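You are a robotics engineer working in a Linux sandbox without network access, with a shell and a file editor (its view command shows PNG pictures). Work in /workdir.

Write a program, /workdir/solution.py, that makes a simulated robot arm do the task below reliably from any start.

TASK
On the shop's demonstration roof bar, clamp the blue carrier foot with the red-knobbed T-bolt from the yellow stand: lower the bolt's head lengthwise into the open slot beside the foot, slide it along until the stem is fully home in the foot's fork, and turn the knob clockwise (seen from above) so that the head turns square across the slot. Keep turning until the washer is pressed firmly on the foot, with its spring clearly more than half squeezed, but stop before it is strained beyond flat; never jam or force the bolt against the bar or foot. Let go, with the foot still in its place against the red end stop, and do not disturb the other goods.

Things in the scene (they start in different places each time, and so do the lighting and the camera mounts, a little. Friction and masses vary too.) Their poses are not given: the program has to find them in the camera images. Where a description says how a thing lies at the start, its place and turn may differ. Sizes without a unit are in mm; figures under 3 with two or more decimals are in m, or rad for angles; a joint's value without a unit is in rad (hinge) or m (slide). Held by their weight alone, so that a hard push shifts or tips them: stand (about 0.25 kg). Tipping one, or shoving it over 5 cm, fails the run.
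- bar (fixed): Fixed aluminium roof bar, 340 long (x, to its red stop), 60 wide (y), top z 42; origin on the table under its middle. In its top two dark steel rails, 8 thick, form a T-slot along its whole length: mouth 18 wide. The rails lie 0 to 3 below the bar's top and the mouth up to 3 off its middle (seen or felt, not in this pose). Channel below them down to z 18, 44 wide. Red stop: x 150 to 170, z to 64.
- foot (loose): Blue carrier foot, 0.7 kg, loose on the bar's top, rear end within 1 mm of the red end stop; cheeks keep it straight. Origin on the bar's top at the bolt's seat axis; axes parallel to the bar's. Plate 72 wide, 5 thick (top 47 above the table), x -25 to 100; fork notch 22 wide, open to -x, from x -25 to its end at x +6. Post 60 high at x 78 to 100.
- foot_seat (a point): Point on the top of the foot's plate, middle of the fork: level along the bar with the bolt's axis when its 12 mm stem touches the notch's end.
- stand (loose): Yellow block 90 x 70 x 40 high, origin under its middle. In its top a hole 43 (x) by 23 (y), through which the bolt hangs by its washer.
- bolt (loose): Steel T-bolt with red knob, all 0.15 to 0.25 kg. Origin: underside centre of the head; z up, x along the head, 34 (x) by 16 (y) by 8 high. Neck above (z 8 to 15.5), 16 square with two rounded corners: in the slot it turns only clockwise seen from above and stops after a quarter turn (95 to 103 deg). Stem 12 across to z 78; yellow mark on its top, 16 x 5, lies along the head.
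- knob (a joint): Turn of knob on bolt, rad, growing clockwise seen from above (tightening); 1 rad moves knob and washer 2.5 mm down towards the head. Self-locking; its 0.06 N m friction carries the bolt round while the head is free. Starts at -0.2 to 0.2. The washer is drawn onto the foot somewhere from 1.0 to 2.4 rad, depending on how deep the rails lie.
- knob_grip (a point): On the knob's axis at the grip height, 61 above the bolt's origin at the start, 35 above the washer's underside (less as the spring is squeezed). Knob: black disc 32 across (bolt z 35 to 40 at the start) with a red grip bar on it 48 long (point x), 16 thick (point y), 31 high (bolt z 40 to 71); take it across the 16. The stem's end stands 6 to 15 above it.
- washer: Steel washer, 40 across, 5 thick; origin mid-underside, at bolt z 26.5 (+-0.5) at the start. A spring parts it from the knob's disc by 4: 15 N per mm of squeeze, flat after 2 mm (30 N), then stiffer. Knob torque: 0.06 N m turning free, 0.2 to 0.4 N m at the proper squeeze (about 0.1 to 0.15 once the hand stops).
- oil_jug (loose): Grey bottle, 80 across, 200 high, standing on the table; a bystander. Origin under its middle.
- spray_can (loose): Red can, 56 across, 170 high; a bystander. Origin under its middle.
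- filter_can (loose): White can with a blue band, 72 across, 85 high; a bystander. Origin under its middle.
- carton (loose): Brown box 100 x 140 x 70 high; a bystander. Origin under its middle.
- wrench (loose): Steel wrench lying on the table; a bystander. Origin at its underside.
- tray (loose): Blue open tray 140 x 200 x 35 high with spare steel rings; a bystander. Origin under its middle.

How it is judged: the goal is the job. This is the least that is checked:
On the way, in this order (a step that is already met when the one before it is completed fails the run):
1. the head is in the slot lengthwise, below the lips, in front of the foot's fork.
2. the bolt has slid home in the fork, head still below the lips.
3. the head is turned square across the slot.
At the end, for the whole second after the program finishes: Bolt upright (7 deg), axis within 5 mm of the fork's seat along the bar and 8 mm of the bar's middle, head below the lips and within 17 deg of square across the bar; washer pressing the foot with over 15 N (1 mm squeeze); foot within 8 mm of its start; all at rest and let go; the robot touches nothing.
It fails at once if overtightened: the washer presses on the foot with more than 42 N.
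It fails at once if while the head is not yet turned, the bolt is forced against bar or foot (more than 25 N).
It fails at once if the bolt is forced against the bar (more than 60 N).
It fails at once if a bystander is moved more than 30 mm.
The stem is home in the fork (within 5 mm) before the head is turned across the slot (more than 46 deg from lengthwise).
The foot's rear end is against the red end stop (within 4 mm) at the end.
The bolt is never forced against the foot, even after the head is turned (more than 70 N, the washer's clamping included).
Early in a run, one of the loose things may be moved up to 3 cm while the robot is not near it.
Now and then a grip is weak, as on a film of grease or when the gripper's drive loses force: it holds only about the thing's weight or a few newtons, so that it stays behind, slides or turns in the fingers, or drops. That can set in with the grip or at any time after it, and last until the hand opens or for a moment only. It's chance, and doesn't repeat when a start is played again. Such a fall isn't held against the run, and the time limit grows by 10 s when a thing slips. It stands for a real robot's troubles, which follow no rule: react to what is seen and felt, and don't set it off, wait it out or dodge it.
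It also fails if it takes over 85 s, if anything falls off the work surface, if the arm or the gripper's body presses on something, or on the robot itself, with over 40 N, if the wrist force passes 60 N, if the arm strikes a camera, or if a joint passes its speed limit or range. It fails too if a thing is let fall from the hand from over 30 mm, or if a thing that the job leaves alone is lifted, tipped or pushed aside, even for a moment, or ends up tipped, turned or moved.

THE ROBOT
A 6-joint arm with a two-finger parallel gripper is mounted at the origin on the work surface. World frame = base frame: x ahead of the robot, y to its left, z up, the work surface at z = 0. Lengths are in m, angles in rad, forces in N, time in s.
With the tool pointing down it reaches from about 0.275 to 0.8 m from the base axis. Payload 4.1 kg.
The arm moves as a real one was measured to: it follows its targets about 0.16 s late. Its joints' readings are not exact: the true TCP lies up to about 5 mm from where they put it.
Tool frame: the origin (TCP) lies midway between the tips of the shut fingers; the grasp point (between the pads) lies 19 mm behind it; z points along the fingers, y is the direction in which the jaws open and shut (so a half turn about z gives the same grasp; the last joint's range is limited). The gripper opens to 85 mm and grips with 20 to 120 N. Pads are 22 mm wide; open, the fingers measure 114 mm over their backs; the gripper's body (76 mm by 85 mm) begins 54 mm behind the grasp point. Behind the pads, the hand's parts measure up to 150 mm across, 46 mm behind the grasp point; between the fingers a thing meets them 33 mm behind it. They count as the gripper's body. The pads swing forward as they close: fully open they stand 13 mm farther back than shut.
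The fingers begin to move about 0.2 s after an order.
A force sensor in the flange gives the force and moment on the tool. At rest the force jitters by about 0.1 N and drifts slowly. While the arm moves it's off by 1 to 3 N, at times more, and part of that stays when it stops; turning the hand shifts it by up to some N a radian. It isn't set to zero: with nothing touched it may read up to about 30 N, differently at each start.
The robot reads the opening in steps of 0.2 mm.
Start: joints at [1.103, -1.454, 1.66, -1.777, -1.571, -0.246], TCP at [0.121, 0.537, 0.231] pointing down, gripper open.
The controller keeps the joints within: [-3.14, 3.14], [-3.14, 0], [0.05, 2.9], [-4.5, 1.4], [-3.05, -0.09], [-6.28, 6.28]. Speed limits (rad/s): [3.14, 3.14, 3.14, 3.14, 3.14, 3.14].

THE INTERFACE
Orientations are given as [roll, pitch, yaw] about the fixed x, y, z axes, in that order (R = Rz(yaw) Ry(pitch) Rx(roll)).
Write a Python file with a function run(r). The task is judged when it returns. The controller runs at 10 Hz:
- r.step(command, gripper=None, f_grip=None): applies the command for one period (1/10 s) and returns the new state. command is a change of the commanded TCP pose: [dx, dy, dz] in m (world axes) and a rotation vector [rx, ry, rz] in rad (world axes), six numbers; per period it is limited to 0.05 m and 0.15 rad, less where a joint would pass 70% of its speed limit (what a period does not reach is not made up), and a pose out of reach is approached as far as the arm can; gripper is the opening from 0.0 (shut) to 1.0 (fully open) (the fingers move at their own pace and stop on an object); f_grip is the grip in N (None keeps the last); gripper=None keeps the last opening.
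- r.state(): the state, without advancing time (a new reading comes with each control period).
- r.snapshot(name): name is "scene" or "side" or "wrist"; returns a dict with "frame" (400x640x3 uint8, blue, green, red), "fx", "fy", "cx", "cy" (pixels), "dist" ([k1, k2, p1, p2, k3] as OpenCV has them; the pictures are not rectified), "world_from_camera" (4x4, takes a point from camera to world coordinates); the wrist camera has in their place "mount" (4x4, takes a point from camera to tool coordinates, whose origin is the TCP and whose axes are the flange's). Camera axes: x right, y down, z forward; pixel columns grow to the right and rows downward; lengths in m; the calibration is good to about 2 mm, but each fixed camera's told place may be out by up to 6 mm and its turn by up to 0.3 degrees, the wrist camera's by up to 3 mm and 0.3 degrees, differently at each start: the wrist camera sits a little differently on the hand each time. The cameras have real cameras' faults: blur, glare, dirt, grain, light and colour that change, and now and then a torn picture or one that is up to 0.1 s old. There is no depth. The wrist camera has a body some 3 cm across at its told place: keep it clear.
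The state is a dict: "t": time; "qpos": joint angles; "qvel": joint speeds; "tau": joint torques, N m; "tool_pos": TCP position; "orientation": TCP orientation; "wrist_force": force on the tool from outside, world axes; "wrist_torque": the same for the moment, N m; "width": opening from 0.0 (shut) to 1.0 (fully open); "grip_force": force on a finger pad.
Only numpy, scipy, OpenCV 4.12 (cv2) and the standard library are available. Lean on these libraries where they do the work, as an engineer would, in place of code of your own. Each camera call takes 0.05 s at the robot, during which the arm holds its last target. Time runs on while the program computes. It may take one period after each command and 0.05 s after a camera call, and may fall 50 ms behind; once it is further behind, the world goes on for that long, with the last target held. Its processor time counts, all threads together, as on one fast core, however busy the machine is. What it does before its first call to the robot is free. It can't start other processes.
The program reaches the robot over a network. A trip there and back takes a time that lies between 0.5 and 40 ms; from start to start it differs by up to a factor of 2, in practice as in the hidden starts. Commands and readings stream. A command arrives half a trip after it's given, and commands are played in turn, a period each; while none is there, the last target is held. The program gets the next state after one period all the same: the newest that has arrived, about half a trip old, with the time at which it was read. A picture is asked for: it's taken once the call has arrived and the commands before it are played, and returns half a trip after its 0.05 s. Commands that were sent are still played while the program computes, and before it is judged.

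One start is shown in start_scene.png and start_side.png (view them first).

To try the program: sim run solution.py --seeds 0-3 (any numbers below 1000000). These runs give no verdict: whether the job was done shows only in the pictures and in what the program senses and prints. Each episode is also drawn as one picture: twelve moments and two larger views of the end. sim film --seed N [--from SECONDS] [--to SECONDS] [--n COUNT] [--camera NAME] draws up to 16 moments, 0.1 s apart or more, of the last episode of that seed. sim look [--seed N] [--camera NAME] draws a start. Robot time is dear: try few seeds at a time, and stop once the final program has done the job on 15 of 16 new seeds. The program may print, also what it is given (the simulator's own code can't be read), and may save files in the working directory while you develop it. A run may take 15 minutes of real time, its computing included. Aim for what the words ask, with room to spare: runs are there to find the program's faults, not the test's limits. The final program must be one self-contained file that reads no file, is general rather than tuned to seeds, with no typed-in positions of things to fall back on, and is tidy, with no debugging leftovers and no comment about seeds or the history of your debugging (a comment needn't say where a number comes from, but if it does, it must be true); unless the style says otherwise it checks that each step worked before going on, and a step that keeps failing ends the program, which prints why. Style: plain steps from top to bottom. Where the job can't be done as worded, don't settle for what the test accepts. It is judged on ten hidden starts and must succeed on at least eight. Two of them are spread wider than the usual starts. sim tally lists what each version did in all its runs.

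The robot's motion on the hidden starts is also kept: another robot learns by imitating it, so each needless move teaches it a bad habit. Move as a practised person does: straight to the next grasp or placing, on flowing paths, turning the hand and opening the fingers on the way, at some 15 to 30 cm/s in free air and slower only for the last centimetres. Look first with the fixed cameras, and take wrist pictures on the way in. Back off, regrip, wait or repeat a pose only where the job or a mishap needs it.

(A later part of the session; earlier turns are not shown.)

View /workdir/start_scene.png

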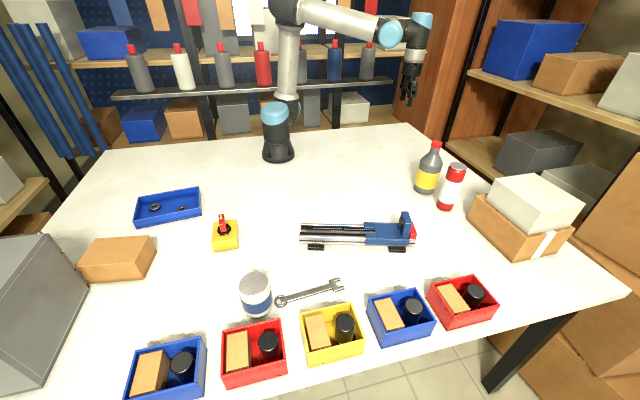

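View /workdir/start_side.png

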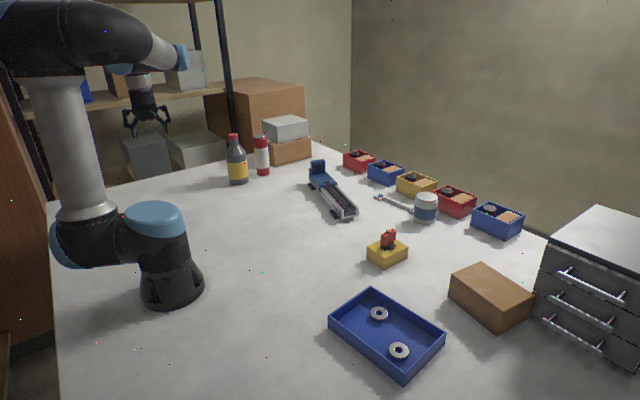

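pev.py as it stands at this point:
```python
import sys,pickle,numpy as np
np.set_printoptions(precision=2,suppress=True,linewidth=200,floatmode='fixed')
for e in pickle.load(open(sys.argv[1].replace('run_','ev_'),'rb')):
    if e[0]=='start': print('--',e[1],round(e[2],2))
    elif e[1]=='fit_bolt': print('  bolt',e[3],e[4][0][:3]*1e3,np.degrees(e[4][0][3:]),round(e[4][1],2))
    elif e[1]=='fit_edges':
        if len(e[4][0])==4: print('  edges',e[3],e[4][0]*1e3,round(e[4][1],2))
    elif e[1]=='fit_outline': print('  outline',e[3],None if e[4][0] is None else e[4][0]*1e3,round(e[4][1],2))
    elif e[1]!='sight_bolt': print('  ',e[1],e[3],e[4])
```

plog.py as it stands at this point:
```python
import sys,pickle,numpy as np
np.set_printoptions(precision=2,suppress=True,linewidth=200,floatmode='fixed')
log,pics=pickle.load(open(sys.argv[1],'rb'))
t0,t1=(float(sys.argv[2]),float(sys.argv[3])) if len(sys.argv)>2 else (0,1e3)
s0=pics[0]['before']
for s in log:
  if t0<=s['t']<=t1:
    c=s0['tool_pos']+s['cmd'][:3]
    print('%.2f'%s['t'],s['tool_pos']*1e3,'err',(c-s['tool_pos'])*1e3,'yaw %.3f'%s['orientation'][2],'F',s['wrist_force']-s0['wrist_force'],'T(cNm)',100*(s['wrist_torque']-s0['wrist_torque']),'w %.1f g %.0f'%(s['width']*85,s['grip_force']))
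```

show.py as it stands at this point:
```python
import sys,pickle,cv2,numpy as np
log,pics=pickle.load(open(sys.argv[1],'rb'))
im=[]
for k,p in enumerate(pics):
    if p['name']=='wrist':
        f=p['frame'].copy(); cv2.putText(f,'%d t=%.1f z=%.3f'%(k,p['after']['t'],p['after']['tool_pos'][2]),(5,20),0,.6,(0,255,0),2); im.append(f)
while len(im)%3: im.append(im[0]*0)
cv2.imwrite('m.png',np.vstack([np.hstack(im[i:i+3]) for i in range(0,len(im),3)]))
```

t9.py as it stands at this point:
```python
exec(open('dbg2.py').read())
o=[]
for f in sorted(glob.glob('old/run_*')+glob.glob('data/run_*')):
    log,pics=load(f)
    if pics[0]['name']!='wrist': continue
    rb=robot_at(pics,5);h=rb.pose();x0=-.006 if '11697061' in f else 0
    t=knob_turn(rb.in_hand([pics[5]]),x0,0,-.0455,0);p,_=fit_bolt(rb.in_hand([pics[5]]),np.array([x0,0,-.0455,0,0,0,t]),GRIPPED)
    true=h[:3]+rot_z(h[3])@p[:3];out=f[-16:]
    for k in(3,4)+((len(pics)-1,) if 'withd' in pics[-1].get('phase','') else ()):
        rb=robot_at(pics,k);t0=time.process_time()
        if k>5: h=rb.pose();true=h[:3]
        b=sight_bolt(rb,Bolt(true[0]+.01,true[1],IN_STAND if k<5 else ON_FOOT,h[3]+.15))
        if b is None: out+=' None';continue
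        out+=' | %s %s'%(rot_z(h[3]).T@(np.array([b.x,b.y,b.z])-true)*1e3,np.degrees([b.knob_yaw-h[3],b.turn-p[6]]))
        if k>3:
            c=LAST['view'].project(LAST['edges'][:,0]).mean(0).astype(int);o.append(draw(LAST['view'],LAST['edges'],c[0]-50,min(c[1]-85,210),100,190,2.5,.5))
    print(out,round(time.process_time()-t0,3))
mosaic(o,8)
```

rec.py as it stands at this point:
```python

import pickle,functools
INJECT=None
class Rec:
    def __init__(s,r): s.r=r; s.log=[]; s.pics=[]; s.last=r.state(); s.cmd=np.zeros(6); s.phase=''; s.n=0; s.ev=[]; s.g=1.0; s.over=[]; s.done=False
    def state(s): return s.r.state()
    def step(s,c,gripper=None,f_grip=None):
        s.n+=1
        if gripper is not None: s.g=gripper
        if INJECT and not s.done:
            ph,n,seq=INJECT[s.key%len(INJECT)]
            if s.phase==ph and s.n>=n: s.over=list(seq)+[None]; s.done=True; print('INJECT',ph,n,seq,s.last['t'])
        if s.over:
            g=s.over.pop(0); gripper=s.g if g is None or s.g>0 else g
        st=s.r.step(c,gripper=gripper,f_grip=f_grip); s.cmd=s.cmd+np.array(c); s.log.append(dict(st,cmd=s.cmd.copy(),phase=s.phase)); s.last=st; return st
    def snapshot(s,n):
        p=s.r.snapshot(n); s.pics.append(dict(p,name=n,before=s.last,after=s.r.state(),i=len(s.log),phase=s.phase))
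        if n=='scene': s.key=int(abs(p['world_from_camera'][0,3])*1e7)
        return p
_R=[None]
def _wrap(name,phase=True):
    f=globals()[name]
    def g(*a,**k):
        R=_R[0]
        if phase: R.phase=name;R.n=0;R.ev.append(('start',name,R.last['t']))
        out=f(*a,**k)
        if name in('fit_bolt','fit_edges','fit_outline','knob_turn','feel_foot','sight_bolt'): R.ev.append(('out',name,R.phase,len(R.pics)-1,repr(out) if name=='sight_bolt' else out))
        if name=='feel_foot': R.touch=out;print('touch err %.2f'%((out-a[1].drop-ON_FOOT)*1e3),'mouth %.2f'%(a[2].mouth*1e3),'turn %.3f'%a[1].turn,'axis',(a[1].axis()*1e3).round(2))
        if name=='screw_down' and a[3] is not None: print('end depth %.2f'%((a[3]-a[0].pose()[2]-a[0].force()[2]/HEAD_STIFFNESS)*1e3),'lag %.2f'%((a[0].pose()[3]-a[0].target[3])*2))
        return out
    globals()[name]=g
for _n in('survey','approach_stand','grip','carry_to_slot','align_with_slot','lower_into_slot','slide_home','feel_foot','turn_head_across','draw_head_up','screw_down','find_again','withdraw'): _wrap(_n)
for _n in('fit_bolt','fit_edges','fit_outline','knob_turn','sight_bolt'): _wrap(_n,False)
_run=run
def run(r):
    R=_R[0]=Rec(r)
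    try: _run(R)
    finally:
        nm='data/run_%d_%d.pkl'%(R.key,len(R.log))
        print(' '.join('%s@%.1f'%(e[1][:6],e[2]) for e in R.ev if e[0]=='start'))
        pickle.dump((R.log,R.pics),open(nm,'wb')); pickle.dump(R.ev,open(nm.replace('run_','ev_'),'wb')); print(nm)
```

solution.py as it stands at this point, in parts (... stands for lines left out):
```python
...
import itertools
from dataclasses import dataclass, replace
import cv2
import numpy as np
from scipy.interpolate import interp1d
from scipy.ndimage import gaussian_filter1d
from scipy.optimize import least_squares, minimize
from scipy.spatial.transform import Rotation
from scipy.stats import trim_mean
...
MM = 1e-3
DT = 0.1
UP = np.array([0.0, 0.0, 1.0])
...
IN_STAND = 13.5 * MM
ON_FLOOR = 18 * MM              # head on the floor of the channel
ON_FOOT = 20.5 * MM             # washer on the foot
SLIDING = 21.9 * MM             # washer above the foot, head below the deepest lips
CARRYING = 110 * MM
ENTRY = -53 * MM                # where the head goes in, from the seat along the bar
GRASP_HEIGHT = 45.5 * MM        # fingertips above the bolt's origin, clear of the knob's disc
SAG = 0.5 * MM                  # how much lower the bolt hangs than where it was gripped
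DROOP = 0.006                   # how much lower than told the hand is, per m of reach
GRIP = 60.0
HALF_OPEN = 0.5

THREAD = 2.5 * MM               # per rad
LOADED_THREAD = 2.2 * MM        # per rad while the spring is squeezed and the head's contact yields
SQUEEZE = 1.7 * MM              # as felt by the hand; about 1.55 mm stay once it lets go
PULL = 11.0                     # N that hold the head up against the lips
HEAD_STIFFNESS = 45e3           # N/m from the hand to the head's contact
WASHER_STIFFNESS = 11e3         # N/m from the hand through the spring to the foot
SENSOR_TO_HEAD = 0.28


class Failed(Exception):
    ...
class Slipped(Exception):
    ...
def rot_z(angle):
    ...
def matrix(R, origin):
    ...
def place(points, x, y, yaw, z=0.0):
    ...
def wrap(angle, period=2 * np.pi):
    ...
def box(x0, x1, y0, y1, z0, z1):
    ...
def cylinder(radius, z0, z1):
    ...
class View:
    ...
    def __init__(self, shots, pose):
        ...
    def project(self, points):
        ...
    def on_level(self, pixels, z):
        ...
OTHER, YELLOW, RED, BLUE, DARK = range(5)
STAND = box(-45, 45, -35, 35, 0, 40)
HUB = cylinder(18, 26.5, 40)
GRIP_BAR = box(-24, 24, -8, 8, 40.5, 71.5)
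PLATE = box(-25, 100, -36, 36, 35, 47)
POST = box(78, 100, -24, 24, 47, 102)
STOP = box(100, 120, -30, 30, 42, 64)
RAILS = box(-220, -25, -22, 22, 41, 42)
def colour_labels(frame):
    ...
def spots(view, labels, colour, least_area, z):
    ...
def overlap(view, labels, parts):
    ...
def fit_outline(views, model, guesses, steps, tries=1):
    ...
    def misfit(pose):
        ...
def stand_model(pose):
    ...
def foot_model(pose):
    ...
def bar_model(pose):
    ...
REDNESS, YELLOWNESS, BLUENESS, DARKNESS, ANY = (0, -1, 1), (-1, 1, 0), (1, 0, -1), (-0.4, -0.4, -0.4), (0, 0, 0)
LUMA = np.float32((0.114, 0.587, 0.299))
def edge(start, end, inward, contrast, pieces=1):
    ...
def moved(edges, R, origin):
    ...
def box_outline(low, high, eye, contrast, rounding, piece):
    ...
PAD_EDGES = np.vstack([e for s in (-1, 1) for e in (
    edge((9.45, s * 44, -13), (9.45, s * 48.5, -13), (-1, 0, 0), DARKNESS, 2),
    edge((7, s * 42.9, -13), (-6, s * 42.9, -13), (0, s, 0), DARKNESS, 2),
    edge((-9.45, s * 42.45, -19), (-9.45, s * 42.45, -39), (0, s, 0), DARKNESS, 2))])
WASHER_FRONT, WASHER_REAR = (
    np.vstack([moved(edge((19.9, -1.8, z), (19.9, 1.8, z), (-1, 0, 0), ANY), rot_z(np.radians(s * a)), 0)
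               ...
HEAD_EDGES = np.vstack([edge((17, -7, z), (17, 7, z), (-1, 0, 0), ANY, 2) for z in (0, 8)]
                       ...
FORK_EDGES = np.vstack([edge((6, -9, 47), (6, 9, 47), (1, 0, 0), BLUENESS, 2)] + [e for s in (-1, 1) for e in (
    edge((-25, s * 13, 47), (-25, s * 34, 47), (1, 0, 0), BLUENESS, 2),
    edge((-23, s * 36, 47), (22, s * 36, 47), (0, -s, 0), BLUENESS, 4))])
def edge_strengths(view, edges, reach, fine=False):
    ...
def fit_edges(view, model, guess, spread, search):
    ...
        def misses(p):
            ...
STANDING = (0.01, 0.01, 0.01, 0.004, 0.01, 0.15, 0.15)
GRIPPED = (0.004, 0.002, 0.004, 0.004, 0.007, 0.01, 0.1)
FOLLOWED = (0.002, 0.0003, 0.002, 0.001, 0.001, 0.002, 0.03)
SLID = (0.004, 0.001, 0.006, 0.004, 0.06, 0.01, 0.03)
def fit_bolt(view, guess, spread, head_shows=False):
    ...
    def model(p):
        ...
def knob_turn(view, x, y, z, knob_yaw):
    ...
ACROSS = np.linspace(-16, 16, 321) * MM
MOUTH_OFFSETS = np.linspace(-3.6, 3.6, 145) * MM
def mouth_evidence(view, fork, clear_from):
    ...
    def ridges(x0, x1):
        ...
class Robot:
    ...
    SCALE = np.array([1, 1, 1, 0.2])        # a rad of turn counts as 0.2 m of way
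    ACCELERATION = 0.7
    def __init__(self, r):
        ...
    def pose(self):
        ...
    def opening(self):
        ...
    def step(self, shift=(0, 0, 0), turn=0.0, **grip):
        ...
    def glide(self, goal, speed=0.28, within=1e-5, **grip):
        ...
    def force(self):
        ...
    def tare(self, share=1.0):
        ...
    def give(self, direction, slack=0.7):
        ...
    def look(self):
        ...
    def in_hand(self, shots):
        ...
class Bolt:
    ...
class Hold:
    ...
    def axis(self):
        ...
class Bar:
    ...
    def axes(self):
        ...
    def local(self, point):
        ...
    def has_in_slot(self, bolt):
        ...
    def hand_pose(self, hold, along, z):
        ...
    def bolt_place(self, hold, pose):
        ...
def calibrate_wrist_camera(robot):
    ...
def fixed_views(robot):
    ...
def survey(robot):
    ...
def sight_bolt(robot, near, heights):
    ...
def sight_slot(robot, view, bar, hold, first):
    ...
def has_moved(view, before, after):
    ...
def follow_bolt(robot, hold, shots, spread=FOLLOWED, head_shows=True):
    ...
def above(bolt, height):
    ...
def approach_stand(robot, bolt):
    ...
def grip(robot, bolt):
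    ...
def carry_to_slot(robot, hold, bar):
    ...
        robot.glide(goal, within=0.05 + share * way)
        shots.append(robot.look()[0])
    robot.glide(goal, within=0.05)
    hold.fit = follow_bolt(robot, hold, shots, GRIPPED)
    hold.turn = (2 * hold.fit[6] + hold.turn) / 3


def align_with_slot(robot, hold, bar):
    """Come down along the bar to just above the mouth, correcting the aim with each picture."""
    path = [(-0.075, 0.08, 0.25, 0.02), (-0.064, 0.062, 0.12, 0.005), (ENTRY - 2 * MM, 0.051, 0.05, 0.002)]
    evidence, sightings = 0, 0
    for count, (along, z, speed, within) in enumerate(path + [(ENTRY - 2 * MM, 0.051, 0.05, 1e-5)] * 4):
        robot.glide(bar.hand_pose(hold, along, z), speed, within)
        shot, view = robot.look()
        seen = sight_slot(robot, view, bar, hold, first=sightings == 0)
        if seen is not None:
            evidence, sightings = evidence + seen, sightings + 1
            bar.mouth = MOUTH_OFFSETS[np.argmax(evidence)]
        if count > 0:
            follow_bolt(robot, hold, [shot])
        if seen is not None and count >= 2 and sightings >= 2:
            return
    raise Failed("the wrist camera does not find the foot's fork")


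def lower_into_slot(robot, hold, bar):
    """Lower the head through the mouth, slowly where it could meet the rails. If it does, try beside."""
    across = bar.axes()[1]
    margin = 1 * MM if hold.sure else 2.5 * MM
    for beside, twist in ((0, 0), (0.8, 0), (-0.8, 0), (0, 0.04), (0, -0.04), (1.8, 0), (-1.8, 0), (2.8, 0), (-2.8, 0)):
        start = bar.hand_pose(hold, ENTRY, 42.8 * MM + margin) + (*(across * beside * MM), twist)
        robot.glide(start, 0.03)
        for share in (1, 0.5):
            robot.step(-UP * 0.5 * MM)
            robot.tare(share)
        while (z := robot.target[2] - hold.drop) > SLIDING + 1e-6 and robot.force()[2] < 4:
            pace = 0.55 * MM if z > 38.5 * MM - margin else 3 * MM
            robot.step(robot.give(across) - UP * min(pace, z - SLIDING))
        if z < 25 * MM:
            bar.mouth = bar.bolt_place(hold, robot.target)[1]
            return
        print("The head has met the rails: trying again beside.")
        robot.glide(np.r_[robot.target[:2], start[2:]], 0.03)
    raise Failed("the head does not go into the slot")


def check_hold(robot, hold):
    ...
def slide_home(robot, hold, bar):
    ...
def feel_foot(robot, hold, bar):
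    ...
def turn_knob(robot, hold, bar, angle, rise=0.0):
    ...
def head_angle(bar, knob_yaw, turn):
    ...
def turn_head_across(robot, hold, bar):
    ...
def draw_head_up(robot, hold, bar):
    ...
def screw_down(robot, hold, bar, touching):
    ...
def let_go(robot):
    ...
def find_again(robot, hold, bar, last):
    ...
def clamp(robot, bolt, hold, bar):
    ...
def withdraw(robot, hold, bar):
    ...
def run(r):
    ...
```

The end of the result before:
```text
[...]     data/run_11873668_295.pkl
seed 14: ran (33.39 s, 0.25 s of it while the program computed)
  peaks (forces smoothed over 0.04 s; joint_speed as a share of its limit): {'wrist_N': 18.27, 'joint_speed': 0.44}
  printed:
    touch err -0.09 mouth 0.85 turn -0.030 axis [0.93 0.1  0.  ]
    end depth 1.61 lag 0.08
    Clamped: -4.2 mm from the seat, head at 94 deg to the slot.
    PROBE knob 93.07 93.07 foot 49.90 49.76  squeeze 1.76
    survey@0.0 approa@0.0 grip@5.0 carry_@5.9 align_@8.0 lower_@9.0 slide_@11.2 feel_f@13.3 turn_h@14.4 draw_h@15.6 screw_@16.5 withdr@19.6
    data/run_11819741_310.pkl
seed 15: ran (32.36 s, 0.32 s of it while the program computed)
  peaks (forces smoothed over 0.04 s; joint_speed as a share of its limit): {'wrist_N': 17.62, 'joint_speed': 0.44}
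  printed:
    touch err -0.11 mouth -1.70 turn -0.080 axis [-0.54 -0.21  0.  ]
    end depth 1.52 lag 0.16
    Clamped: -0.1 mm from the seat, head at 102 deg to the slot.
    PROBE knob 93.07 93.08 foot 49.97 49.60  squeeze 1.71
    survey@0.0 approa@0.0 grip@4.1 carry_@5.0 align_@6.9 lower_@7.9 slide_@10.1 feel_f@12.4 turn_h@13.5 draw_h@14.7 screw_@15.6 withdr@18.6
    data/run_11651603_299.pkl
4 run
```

```bash
cd /workdir; python3 pev.py data/run_11819741_310.pkl; python3 plog.py data/run_11819741_310.pkl 12.6 20.4 | cut -c1-118; python3 show.py data/run_11819741_310.pkl
```

View /workdir/m.png

```text
  edges 0 [-2.29 -0.22 -0.43  1.12] 1.0
-- survey 0.0
  outline 2 [ 465.37 -297.77 -401.36  136.90] 0.79
  outline 2 [ 646.55  162.58 1795.54] 0.7
-- approach_stand 0.0
  outline 3 [ 466.80 -301.92 2643.74] 0.71
   knob_turn 3 0.04354724035838631
  bolt 3 [ 466.17 -302.05   12.60] [  0.22   0.39 155.28   3.69] 0.97
  outline 4 [ 465.15 -300.65 2658.64] 0.76
   knob_turn 4 -0.04569148486071706
  bolt 4 [ 466.25 -301.20   12.91] [  0.13   0.32 155.25  -3.14] 0.94
-- grip 4.96
  bolt 5 [ -0.65  -0.31 -46.07] [ 0.01  0.93  0.08 -2.31] 0.95
-- carry_to_slot 5.91
  bolt 8 [  0.75   0.12 -45.05] [ 0.13  0.41 -0.09 -0.98] 0.97
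-- align_with_slot 8.03
  outline 9 [ 651.69  161.38 1756.87] 0.71
  edges 9 [ 651.64  164.30 1777.76    0.57] 1.0
  edges 10 [ 650.35  163.93 1785.80    3.18] 1.0
  bolt 10 [  1.02   0.19 -44.88] [ 0.16  0.40 -0.09 -0.61] 0.79
  edges 11 [ 649.55  165.96 1788.48    0.52] 1.0
  bolt 11 [  1.03   0.18 -44.78] [ 0.17  0.41 -0.10 -0.50] 0.83
-- lower_into_slot 9.03
-- slide_home 11.18
  bolt 12 [  0.72  -0.01 -44.35] [ 0.15  0.42 -0.05 -2.98] 0.86
  bolt 13 [  0.56  -0.01 -44.50] [ 0.16  0.41 -0.05 -3.27] 0.81
-- feel_foot 13.33
   feel_foot 13 0.0671602829255571
-- turn_head_across 14.38
   knob_turn 14 -0.014247711043707145
-- draw_head_up 15.58
-- screw_down 16.53
-- withdraw 19.63
  outline 15 [  649.95   161.25 -2575.41] 0.86
   knob_turn 15 -0.4549111365439269
  bolt 15 [649.91 161.69  22.42] [   0.18    0.60 -146.52  -24.88] 0.76
12.63 [652.74 147.63  68.40] err [-1.70  8.28  0.25] yaw 1.818 F [ 0.14 -0.31 -1.65] T(cNm) [-0.18 -1.67  6.17] w 15.0
12.73 [651.55 152.99  68.40] err [-1.71  8.29  0.25] yaw 1.818 F [ 0.89  1.36 -2.69] T(cNm) [-1.28 -0.44  5.05] w 15.0
12.83 [650.44 158.03  68.41] err [-0.85  4.42  0.24] yaw 1.818 F [ 0.52  0.73 -2.00] T(cNm) [ 6.83 -1.97  6.61] w 15.0
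12.93 [649.77 160.99  68.41] err [-0.35  2.24  0.24] yaw 1.818 F [-0.35  0.93 -2.44] T(cNm) [ 4.00 -2.08  5.87] w 15.0
13.03 [649.45 162.40  68.42] err [-0.21  1.61  0.23] yaw 1.818 F [ 0.26 -2.25 -2.52] T(cNm) [-77.20 -15.68   7.02] w 1
13.13 [649.33 163.01  68.44] err [-0.26  1.78  0.22] yaw 1.818 F [ 0.99 -3.23 -2.73] T(cNm) [-109.52  -21.58    7.25] 
13.23 [649.24 163.46  68.46] err [-0.34  2.11  0.19] yaw 1.818 F [ 1.47 -7.23 -2.71] T(cNm) [-226.09  -41.70    6.70] 
13.33 [649.22 163.59  68.48] err [ 0.27 -0.68  0.17] yaw 1.817 F [ 1.55 -8.23 -2.85] T(cNm) [-258.53  -45.95    7.87] 
13.48 [649.36 162.88  68.43] err [0.12 0.02 0.22] yaw 1.818 F [ 0.28 -2.33 -2.98] T(cNm) [-83.68 -19.27   6.38] w 15.0
13.58 [649.40 162.74  68.40] err [ 0.11  0.09 -0.10] yaw 1.818 F [-0.06 -1.35 -2.11] T(cNm) [-51.06 -11.82   6.09] w 1
13.68 [649.44 162.68  68.26] err [ 0.08  0.11 -0.31] yaw 1.818 F [ 0.04 -0.99 -1.79] T(cNm) [-38.49  -7.89   4.67] w 1
13.78 [649.45 162.65  67.97] err [ 0.07  0.11 -0.36] yaw 1.818 F [ 0.28 -0.60 -1.67] T(cNm) [-33.27 -11.08   5.33] w 1
13.88 [649.46 162.63  67.63] err [ 0.07  0.12 -0.38] yaw 1.818 F [-0.06 -0.82 -1.72] T(cNm) [-28.51  -9.01   5.42] w 1
13.98 [649.45 162.62  67.27] err [ 0.08  0.12 -0.36] yaw 1.818 F [ 0.18 -0.32 -1.75] T(cNm) [-28.95  -8.49   5.86] w 1
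14.08 [649.48 162.61  67.01] err [ 0.05  0.12 -0.46] yaw 1.818 F [-0.56 -0.65  0.43] T(cNm) [-31.69  22.89   6.25] w 1
14.18 [649.50 162.59  66.81] err [ 0.02  0.12 -0.61] yaw 1.818 F [-1.88 -0.74  2.44] T(cNm) [-34.93  54.87   8.59] w 1
14.28 [649.53 162.58  66.64] err [-0.00  0.13 -0.44] yaw 1.818 F [-3.05 -0.94  4.00] T(cNm) [-36.09  80.51   7.88] w 1
14.38 [649.53 162.57  66.69] err [-0.01  0.14  0.97] yaw 1.818 F [-1.92 -0.81  3.09] T(cNm) [-33.92  66.91   8.13] w 1
14.48 [649.44 162.61  67.09] err [0.00 0.08 0.57] yaw 1.813 F [-0.29  0.11 -1.44] T(cNm) [-18.10  11.69   8.46] w 15.0
14.58 [649.34 162.58  67.26] err [0.01 0.09 0.40] yaw 1.780 F [-1.08 -1.09 -4.13] T(cNm) [-24.57   3.46   6.27] w 15.0
14.68 [649.23 162.55  67.33] err [-0.00  0.10  0.33] yaw 1.704 F [-0.67 -1.12 -2.19] T(cNm) [-25.57   7.36   4.93] w 1
14.78 [649.12 162.54  67.37] err [-0.03  0.11  0.29] yaw 1.591 F [-0.34 -0.45 -3.76] T(cNm) [-27.35   1.28   3.06] w 1
14.88 [649.01 162.52  67.39] err [-0.05  0.14  0.27] yaw 1.460 F [ 0.68 -1.10 -2.17] T(cNm) [-26.71  -0.75   3.36] w 1
14.98 [648.90 162.54  67.41] err [-0.07  0.16  0.25] yaw 1.323 F [-0.78 -1.04 -1.26] T(cNm) [-25.59  -5.76   0.25] w 1
15.08 [648.80 162.59  67.43] err [-0.08  0.17  0.23] yaw 1.184 F [ 1.84 -1.53 -1.21] T(cNm) [-24.57  -9.87   0.96] w 1
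15.18 [648.68 162.65  67.44] err [-0.08  0.17  0.22] yaw 1.044 F [-0.12 -0.47 -3.11] T(cNm) [-20.94 -16.63  -4.37] w 1
15.28 [648.59 162.70  67.45] err [-0.09  0.21  0.21] yaw 0.904 F [ 0.26  0.85 -1.87] T(cNm) [-23.22 -21.54  -5.26] w 1
15.38 [648.50 162.76  67.46] err [-0.09  0.24  0.20] yaw 0.764 F [-0.51 -0.71 -2.54] T(cNm) [-24.52 -23.75  -6.49] w 1
15.48 [648.42 162.84  67.47] err [-0.08  0.27  0.19] yaw 0.624 F [ 0.16 -1.50 -1.35] T(cNm) [-25.66 -27.05  -4.59] w 1
15.58 [648.36 162.94  67.48] err [-0.06  0.28  0.18] yaw 0.486 F [ 1.09 -0.64 -2.09] T(cNm) [-28.87 -28.55  -5.95] w 1
15.73 [648.28 163.03  67.53] err [0.01 0.18 0.83] yaw 0.335 F [ 0.35 -0.09 -3.03] T(cNm) [-34.26 -36.54  -8.12] w 15.0
15.83 [648.22 163.06  67.85] err [0.07 0.15 1.21] yaw 0.303 F [ 0.17  0.80 -3.14] T(cNm) [-28.82 -45.90  -7.31] w 15.0
15.93 [648.23 163.08  68.43] err [0.07 0.13 1.33] yaw 0.293 F [ 0.05  0.61 -3.93] T(cNm) [-28.69 -45.19  -7.33] w 15.0
16.03 [648.24 163.09  69.10] err [0.05 0.13 1.36] yaw 0.289 F [ 0.07  1.03 -4.13] T(cNm) [-28.98 -48.33  -6.48] w 15.0
16.13 [648.24 163.09  69.80] err [0.05 0.13 1.36] yaw 0.288 F [ 0.66  0.91 -4.24] T(cNm) [-26.76 -49.20  -8.41] w 15.0
16.23 [648.24 163.10  70.49] err [0.05 0.12 1.37] yaw 0.288 F [ 1.02  0.28 -3.80] T(cNm) [-27.09 -49.09  -6.83] w 15.0
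16.33 [648.25 163.10  71.20] err [0.04 0.12 1.36] yaw 0.288 F [ 1.03  0.18 -4.47] T(cNm) [-25.27 -50.85  -7.54] w 15.0
16.43 [648.16 163.08  71.79] err [0.13 0.14 1.47] yaw 0.288 F [ 1.95 -0.30 -8.33] T(cNm) [-28.24 -70.70  -6.64] w 15.0
16.53 [648.01 163.04  71.95] err [0.30 0.20 0.91] yaw 0.285 F [  2.91  -0.15 -12.66] T(cNm) [ -32.19 -119.96   -4.46] 
16.63 [648.04 163.00  71.95] err [0.32 0.30 0.91] yaw 0.265 F [  4.07   0.38 -12.43] T(cNm) [ -49.76 -130.09   -3.33] 
16.73 [648.13 162.87  71.95] err [0.30 0.48 0.92] yaw 0.219 F [  4.14  -2.01 -11.26] T(cNm) [ -92.04 -147.00    0.15] 
16.83 [648.32 162.71  71.95] err [0.19 0.66 0.69] yaw 0.147 F [  4.47  -3.61 -11.81] T(cNm) [-122.32 -186.36    4.58] 
16.93 [648.37 162.73  71.76] err [0.29 0.64 0.65] yaw 0.057 F [  5.76  -2.79 -12.00] T(cNm) [-113.15 -176.59    2.57] 
17.03 [648.43 162.78  71.52] err [0.36 0.60 0.65] yaw -0.039 F [  3.92  -2.22 -12.11] T(cNm) [-120.26 -175.83    3.37]
17.13 [648.57 162.77  71.31] err [0.37 0.60 0.62] yaw -0.138 F [  3.63  -3.77 -12.09] T(cNm) [-111.86 -153.99    6.90]
17.23 [648.67 162.78  71.07] err [0.41 0.59 0.62] yaw -0.238 F [  3.43  -1.46 -13.54] T(cNm) [-116.95 -143.46    6.89]
17.33 [648.81 162.77  70.85] err [0.39 0.60 0.57] yaw -0.338 F [  3.60  -1.35 -12.94] T(cNm) [-114.86 -134.34    7.66]
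17.43 [648.90 162.80  70.59] err [0.44 0.56 0.58] yaw -0.438 F [  3.11  -0.93 -10.23] T(cNm) [-107.32 -116.91    9.84]
17.53 [649.09 162.77  70.41] err [0.37 0.59 0.55] yaw -0.538 F [  3.70  -3.23 -11.80] T(cNm) [-118.62 -125.64    9.28]
17.63 [649.17 162.79  70.16] err [0.42 0.55 0.57] yaw -0.638 F [  2.52  -2.50 -11.50] T(cNm) [-111.00 -110.99   11.63]
17.73 [649.26 162.79  69.91] err [0.46 0.53 0.59] yaw -0.738 F [  2.41   0.32 -11.34] T(cNm) [-107.49  -99.75   14.45]
17.83 [649.43 162.75  69.72] err [0.41 0.55 0.55] yaw -0.838 F [  2.05  -1.84 -10.53] T(cNm) [-110.58 -107.38   17.06]
17.93 [649.52 162.75  69.47] err [0.46 0.51 0.59] yaw -0.938 F [  2.69  -1.60 -10.33] T(cNm) [-106.97  -97.32   16.20]
18.03 [649.62 162.76  69.24] err [0.49 0.47 0.62] yaw -1.038 F [  4.03  -2.15 -12.13] T(cNm) [-103.45  -87.93   16.89]
18.13 [649.71 162.76  68.99] err [0.53 0.44 0.62] yaw -1.138 F [  3.37  -1.04 -10.31] T(cNm) [-96.68 -79.18  20.00] w 
18.23 [649.80 162.76  68.75] err [0.56 0.39 0.66] yaw -1.238 F [  2.50  -0.96 -10.84] T(cNm) [-90.33 -69.66  21.37] w 
18.33 [649.91 162.74  68.52] err [0.57 0.36 0.67] yaw -1.338 F [  1.49  -1.19 -11.66] T(cNm) [-85.26 -63.76  22.83] w 
18.43 [649.99 162.73  68.28] err [0.59 0.33 0.67] yaw -1.438 F [  2.30  -1.48 -11.18] T(cNm) [-78.78 -58.17  21.38] w 
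18.53 [650.08 162.71  68.04] err [0.61 0.31 0.69] yaw -1.538 F [  2.48  -0.43 -10.80] T(cNm) [-72.07 -51.36  24.54] w 
18.63 [650.16 162.68  67.80] err [0.63 0.28 0.72] yaw -1.638 F [  2.03   1.08 -10.60] T(cNm) [-70.28 -49.84  27.55] w 
18.73 [650.24 162.66  67.56] err [0.65 0.25 0.74] yaw -1.738 F [  1.63   0.48 -10.36] T(cNm) [-66.15 -44.76  30.00] w 
18.83 [650.33 162.62  67.34] err [0.66 0.22 0.79] yaw -1.838 F [  1.87  -0.34 -11.30] T(cNm) [-58.18 -44.11  28.86] w 
18.93 [650.39 162.62  67.11] err [0.69 0.16 0.82] yaw -1.938 F [  2.07   0.21 -12.65] T(cNm) [-45.54 -39.66  34.15] w 
19.03 [650.46 162.61  66.89] err [0.71 0.12 0.82] yaw -2.038 F [  1.60  -0.43 -12.70] T(cNm) [-39.29 -33.78  38.81] w 
19.13 [650.53 162.55  66.66] err [0.73 0.12 0.83] yaw -2.137 F [  0.91   0.48 -11.02] T(cNm) [-41.72 -27.78  40.47] w 
19.23 [650.59 162.50  66.44] err [0.74 0.11 0.86] yaw -2.237 F [  1.43  -0.02 -11.60] T(cNm) [-42.61 -25.35  48.55] w 
19.33 [650.65 162.44  66.22] err [0.73 0.10 0.92] yaw -2.336 F [  1.27  -0.31 -11.58] T(cNm) [-38.10 -23.50  51.99] w 
19.43 [650.70 162.40  66.03] err [0.73 0.11 1.00] yaw -2.423 F [  1.43  -0.21 -11.00] T(cNm) [-36.99 -21.07  54.34] w 
19.53 [650.74 162.35  65.89] err [0.71 0.12 1.09] yaw -2.492 F [  0.90  -0.38 -11.76] T(cNm) [-34.42 -22.42  57.57] w 
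19.63 [650.75 162.31  65.77] err [0.70 0.15 1.19] yaw -2.541 F [  0.71   0.16 -11.92] T(cNm) [-35.17 -22.45  59.01] w 
19.73 [650.78 162.30  65.70] err [0.68 0.16 0.67] yaw -2.568 F [  1.08  -0.13 -10.74] T(cNm) [-34.27  -7.24  60.17] w 
19.83 [650.82 162.29  65.60] err [0.64 0.17 0.77] yaw -2.579 F [-1.16 -0.47 -7.19] T(cNm) [-40.34  45.43  59.84] w 15.
19.93 [651.40 162.45  66.26] err [0.05 0.01 0.11] yaw -2.582 F [0.93 1.25 0.05] T(cNm) [-0.19  8.25 24.95] w 28.2 g 0
20.03 [651.46 162.46  66.37] err [ 0.00  0.00 -0.00] yaw -2.583 F [ 0.76  1.31 -0.09] T(cNm) [ 1.14  6.67 24.05] w 41.
20.13 [651.32 162.45  67.14] err [0.14 0.01 9.73] yaw -2.584 F [ 0.72  1.11 -0.91] T(cNm) [ 2.17  8.43 24.93] w 42.5 g
20.29 [651.34 162.45  76.10] err [ 0.12  0.01 21.77] yaw -2.584 F [ 1.45  1.14 -3.71] T(cNm) [ 3.76 11.06 25.19] w 42.
20.39 [651.42 162.44  89.45] err [ 0.04  0.02 28.39] yaw -2.584 F [ 0.79  2.54 -0.21] T(cNm) [ 0.20  7.53 27.54] w 42.
```

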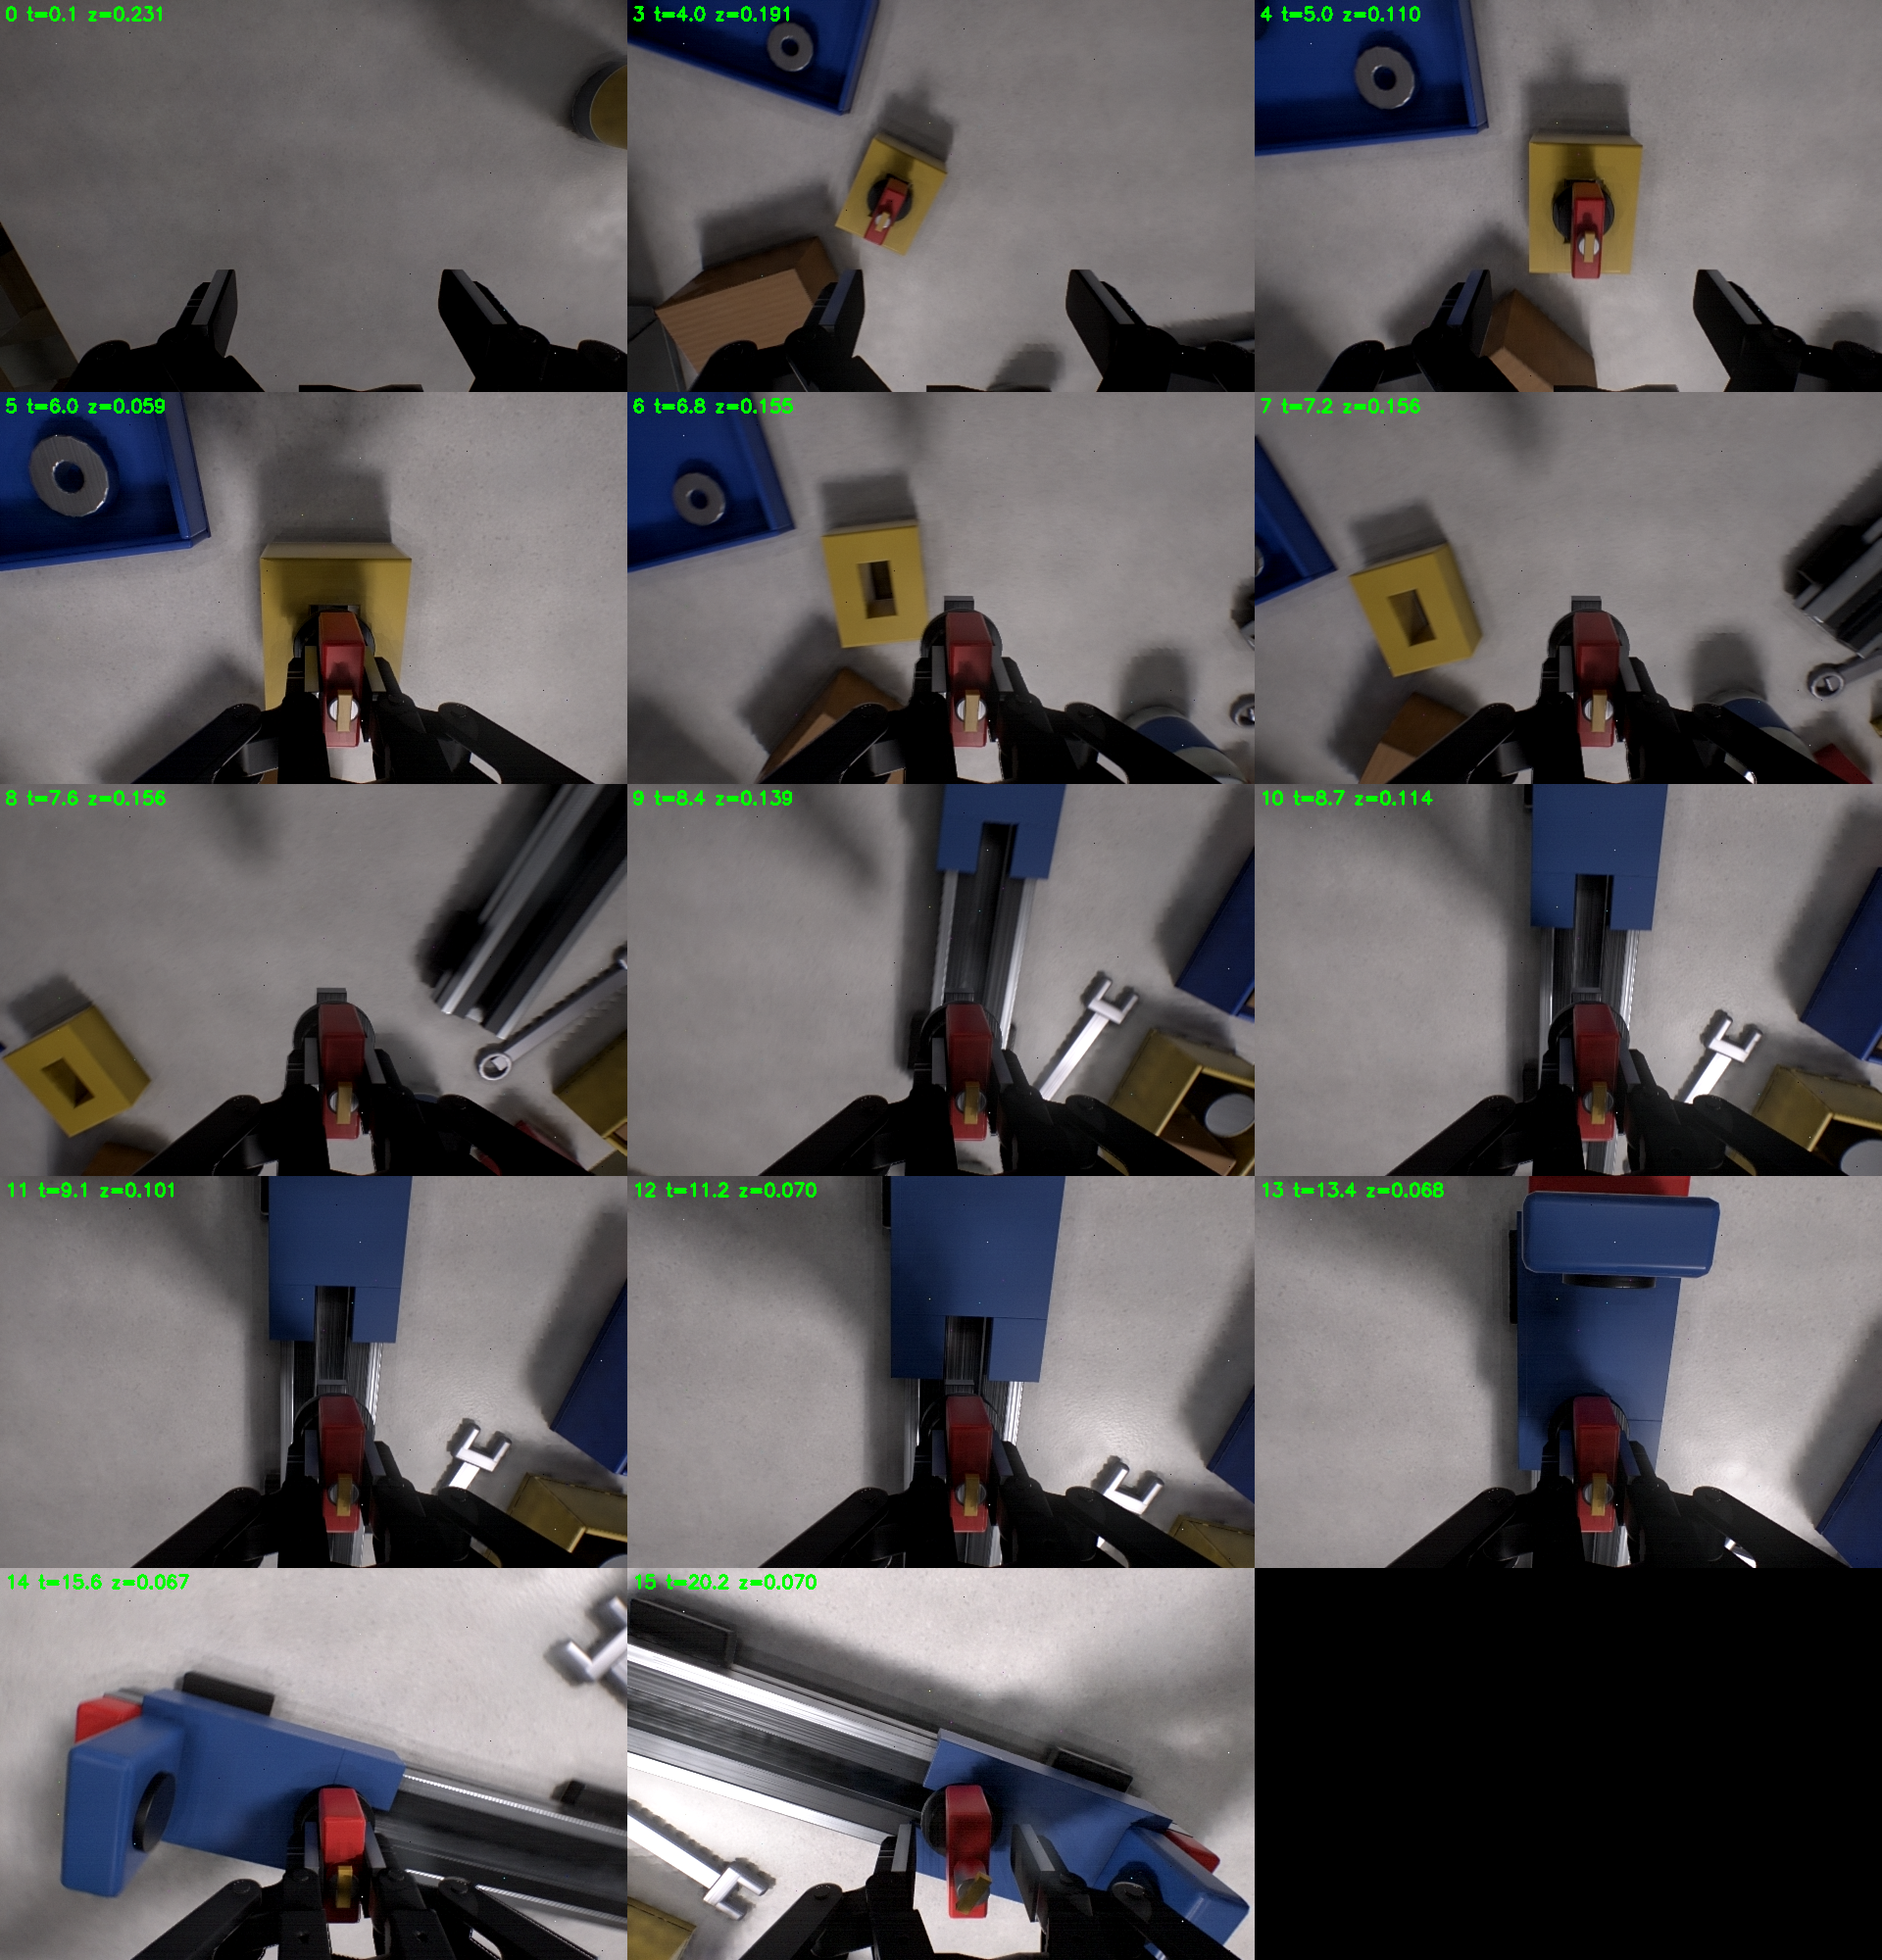

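```bash
cd /workdir; cat > t11.py <<'E'
exec(open('dbg2.py').read())
seen=set();R=[]
for f in sorted(glob.glob('data/run_*'))+sorted(glob.glob('old/run_*')):
    log,pics=load(f);key=f.split('_')[1]
    if pics[0]['name']!='wrist' or key in seen: continue
    seen.add(key)
    rb=robot_at(pics,5);h=rb.pose();rb=robot_at(pics,4)
    b=sight_bolt(rb,Bolt(h[0],h[1],IN_STAND,h[3]),[IN_STAND]);v=rb.look()[1]
    y0=b.knob_yaw+b.turn
    E=box_outline((-45,-35,-13.5),(45,35,26.5),(v.eye-(b.x,b.y,b.z))@rot_z(y0)/MM,YELLOWNESS,1.0,15)
    p,q=fit_edges(v,lambda p:moved(E,rot_z(p[3]),p[:3]),[b.x,b.y,b.z,y0],np.array([.005,.005,.005,.1]),6)
    ref=p[3]-b.knob_yaw
    g,_=fit_bolt(rb.in_hand([pics[5]]),np.array([-.006*(key=='11697061' and 'old' in f),0,-.0455,0,0,0,b.turn]),GRIPPED)
    V=rb.in_hand(pics[6:9]);a,_=fit_bolt(V,g,GRIPPED,True);c,_=fit_bolt(V,g,GRIPPED,False)
    ks=[k for k in range(9,12)];V=rb.in_hand([pics[k] for k in range(5,12)]);d,_=fit_bolt(V,g,GRIPPED,False);V=rb.in_hand([pics[k] for k in range(6,12)]);e,_=fit_bolt(V,g,GRIPPED,True)
    r=np.degrees([b.turn-ref,g[6]-ref,a[6]-ref,c[6]-ref,d[6]-ref,e[6]-ref]);R.append(r)
    print(key,'ref %.1f'%np.degrees(ref),r,'y',np.array([g[1]-g[3]*.004,a[1]-a[3]*.004,c[1]-c[3]*.004,e[1]])*1e3)
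R=np.array(R);print(R.mean(0),R.std(0),(R-R.mean(1,keepdims=True)).std(0))
E
python3 t11.py
```

```text
11651603 ref -5.8 [0.03 0.96 1.79 1.21 1.53 1.65] y [-0.29 -0.21 -0.23 -0.01]
11697061 ref 5.1 [-1.34 -2.71 -0.84 -0.67 -1.50 -1.08] y [-0.13 -0.15 -0.14  0.06]
11819741 ref -0.2 [-2.71 -2.09 -0.82 -1.73 -1.43 -0.63] y [-0.31  0.11 -0.04  0.08]
11873668 ref -1.9 [0.49 0.08 1.09 0.31 0.05 0.33] y [-0.35 -0.10 -0.21 -0.08]
11574489 ref -8.3 [1.48 1.62 1.35 1.50 1.47 2.35] y [-0.19 -0.17 -0.16 -0.01]
11579364 ref -5.2 [ 0.25  0.42  0.33  0.62  0.46 -0.15] y [-0.36 -0.30 -0.26 -0.16]
11648624 ref 8.6 [-0.69 -0.86 -0.85 -0.99 -1.29 -1.10] y [-0.29 -0.26 -0.27 -0.27]
11663568 ref -8.3 [2.38 1.85 1.89 1.81 2.07 2.23] y [-0.03  0.08  0.09  0.26]
11707454 ref 5.9 [-0.65 -0.48 -0.69 -0.79 -0.73 -0.79] y [-0.28 -0.27 -0.24 -0.33]
11965065 ref 8.6 [1.08 0.93 0.42 0.50 0.91 0.53] y [-0.29 -0.27 -0.27 -0.14]
[ 0.03 -0.03  0.37  0.17  0.15  0.33] [1.39 1.44 1.06 1.12 1.27 1.26] [0.53 0.45 0.39 0.27 0.21 0.42]
```

```bash
cd /workdir; python3 - <<'E'
s=open('solution.py').read()
def rep(a,b):
    global s
    assert s.count(a)==1,(a,s.count(a)); s=s.replace(a,b)
def sec(a,b,new):
    global s
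    i=s.index(a);j=s.index(b,i); s=s[:i]+new+s[j:]
rep("SQUEEZE = 1.7 * MM              # as felt by the hand; about 1.55 mm stay once it lets go","SQUEEZE = 1.62 * MM             # of the 2 mm that make the spring flat")
sec("def align_with_slot","def lower_into_slot",'''def align_with_slot(robot, hold, bar):
    """Come down along the bar to just above the mouth, correcting the aim with each picture."""
    # Place along the slot, height, speed, and the way short of there at which the picture is taken.
    path = [(-0.075, 0.08, 0.25, 0.02), (-0.058, 0.064, 0.13, 0.005), (ENTRY, 0.054, 0.07, 0.002)]
    hover = (ENTRY, 0.047 if hold.sure else 0.05, 0.04, 1e-5)
    evidence, sightings = 0, 0
    for count, (along, z, speed, within) in enumerate(path + [hover] * 5):
        robot.glide(bar.hand_pose(hold, along, z), speed, within)
        shot, view = robot.look()
        seen = sight_slot(robot, view, bar, hold, first=sightings == 0)
        if seen is not None:
            evidence, sightings = evidence + seen, sightings + 1
            bar.mouth = MOUTH_OFFSETS[np.argmax(evidence)]
        if count in (1, 3):
            follow_bolt(robot, hold, [shot])
        if seen is not None and count >= 3 and sightings >= 2:
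            return
    raise Failed("the wrist camera does not find the foot's fork")


''')
open('solution.py','w').write(s)
s=open('rec.py').read()
sec("        if INJECT and","        st=s.r.step",'''        if INJECT and s.inj is None: s.inj=list(INJECT)
        if s.inj and not s.over and s.phase==s.inj[0][0] and s.n>=s.inj[0][1] and s.g==0:
            ph,n,g,d=s.inj.pop(0); s.over=[g]*d+[0.0]; print('INJECT',ph,n,g,d,'t=%.1f'%s.last['t'])
        if s.g>0: s.over=[]
        if s.over: gripper=s.over.pop(0)
''')
rep("s.done=False","s.inj=None")
open('rec.py','w').write(s)
E
mv data/run_* data/ev_* old/
t(){ (cat solution.py rec.py $3; echo "INJECT=$2") > dev.py; sim run dev.py --seeds $1 | grep -v 'drawn\|^1 run'; }
t 16 "[('carry_to_slot',1,0.2,5),('slide_home',9,0.186,999),('screw_down',12,0.186,999)]" probe.py
t 17 "[('align_with_slot',3,0.187,3),('turn_head_across',5,0.186,999)]" probe.py
```

```text
seed 16: ran (41.51 s, 0.41 s of it while the program computed)
  peaks (forces smoothed over 0.04 s; joint_speed as a share of its limit): {'wrist_N': 17.74, 'joint_speed': 0.44}
  printed:
    INJECT carry_to_slot 1 0.2 5 t=5.6
    Gripping afresh: the fingers stand 4 mm apart.
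    Gripping afresh: the fingers stand 7 mm apart.
    INJECT slide_home 9 0.186 999 t=17.2
    Gripping afresh: the end of the fork is not felt.
    touch err -0.13 mouth -2.95 turn 0.178 axis [-0.25 -0.25  0.  ]
    INJECT screw_down 12 0.186 999 t=26.0
    end depth 1.50 lag 0.11
    Clamped: 0.0 mm from the seat, head at 93 deg to the slot.
    PROBE knob 92.95 93.00 foot 50.02 49.72  squeeze 1.90
    survey@0.0 approa@0.0 grip@4.6 carry_@5.6 find_a@6.5 grip@7.1 find_a@8.9 grip@9.5 carry_@10.8 align_@13.1 lower_@14.3 slide_@16.3 find_a@19.2 grip@19.7 slide_@20.9 feel_f@21.6 turn_h@22.7 draw_h@23.9 screw_@24.9 withdr@28.0
    data/run_11875039_386.pkl
seed 17: ran (35.33 s, 0.21 s of it while the program computed)
  peaks (forces smoothed over 0.04 s; joint_speed as a share of its limit): {'wrist_N': 11.91, 'joint_speed': 0.44}
  printed:
    INJECT align_with_slot 3 0.187 3 t=7.8
    touch err -0.05 mouth 0.24 turn -0.169 axis [-0.86 -0.15  0.  ]
    INJECT turn_head_across 5 0.186 999 t=14.6
    Gripping afresh: the pull on the knob is lost.
    Clamped: 0.6 mm from the seat, head at 98 deg to the slot.
    PROBE knob 92.60 92.85 foot 50.16 49.97  squeeze 2.33
    survey@0.0 approa@0.0 grip@4.6 carry_@5.5 align_@7.6 lower_@8.8 slide_@10.8 feel_f@13.2 turn_h@14.2 draw_h@15.4 screw_@16.3 find_a@19.3 grip@19.8 screw_@20.7 withdr@21.0
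    data/run_11761306_328.pkl
```

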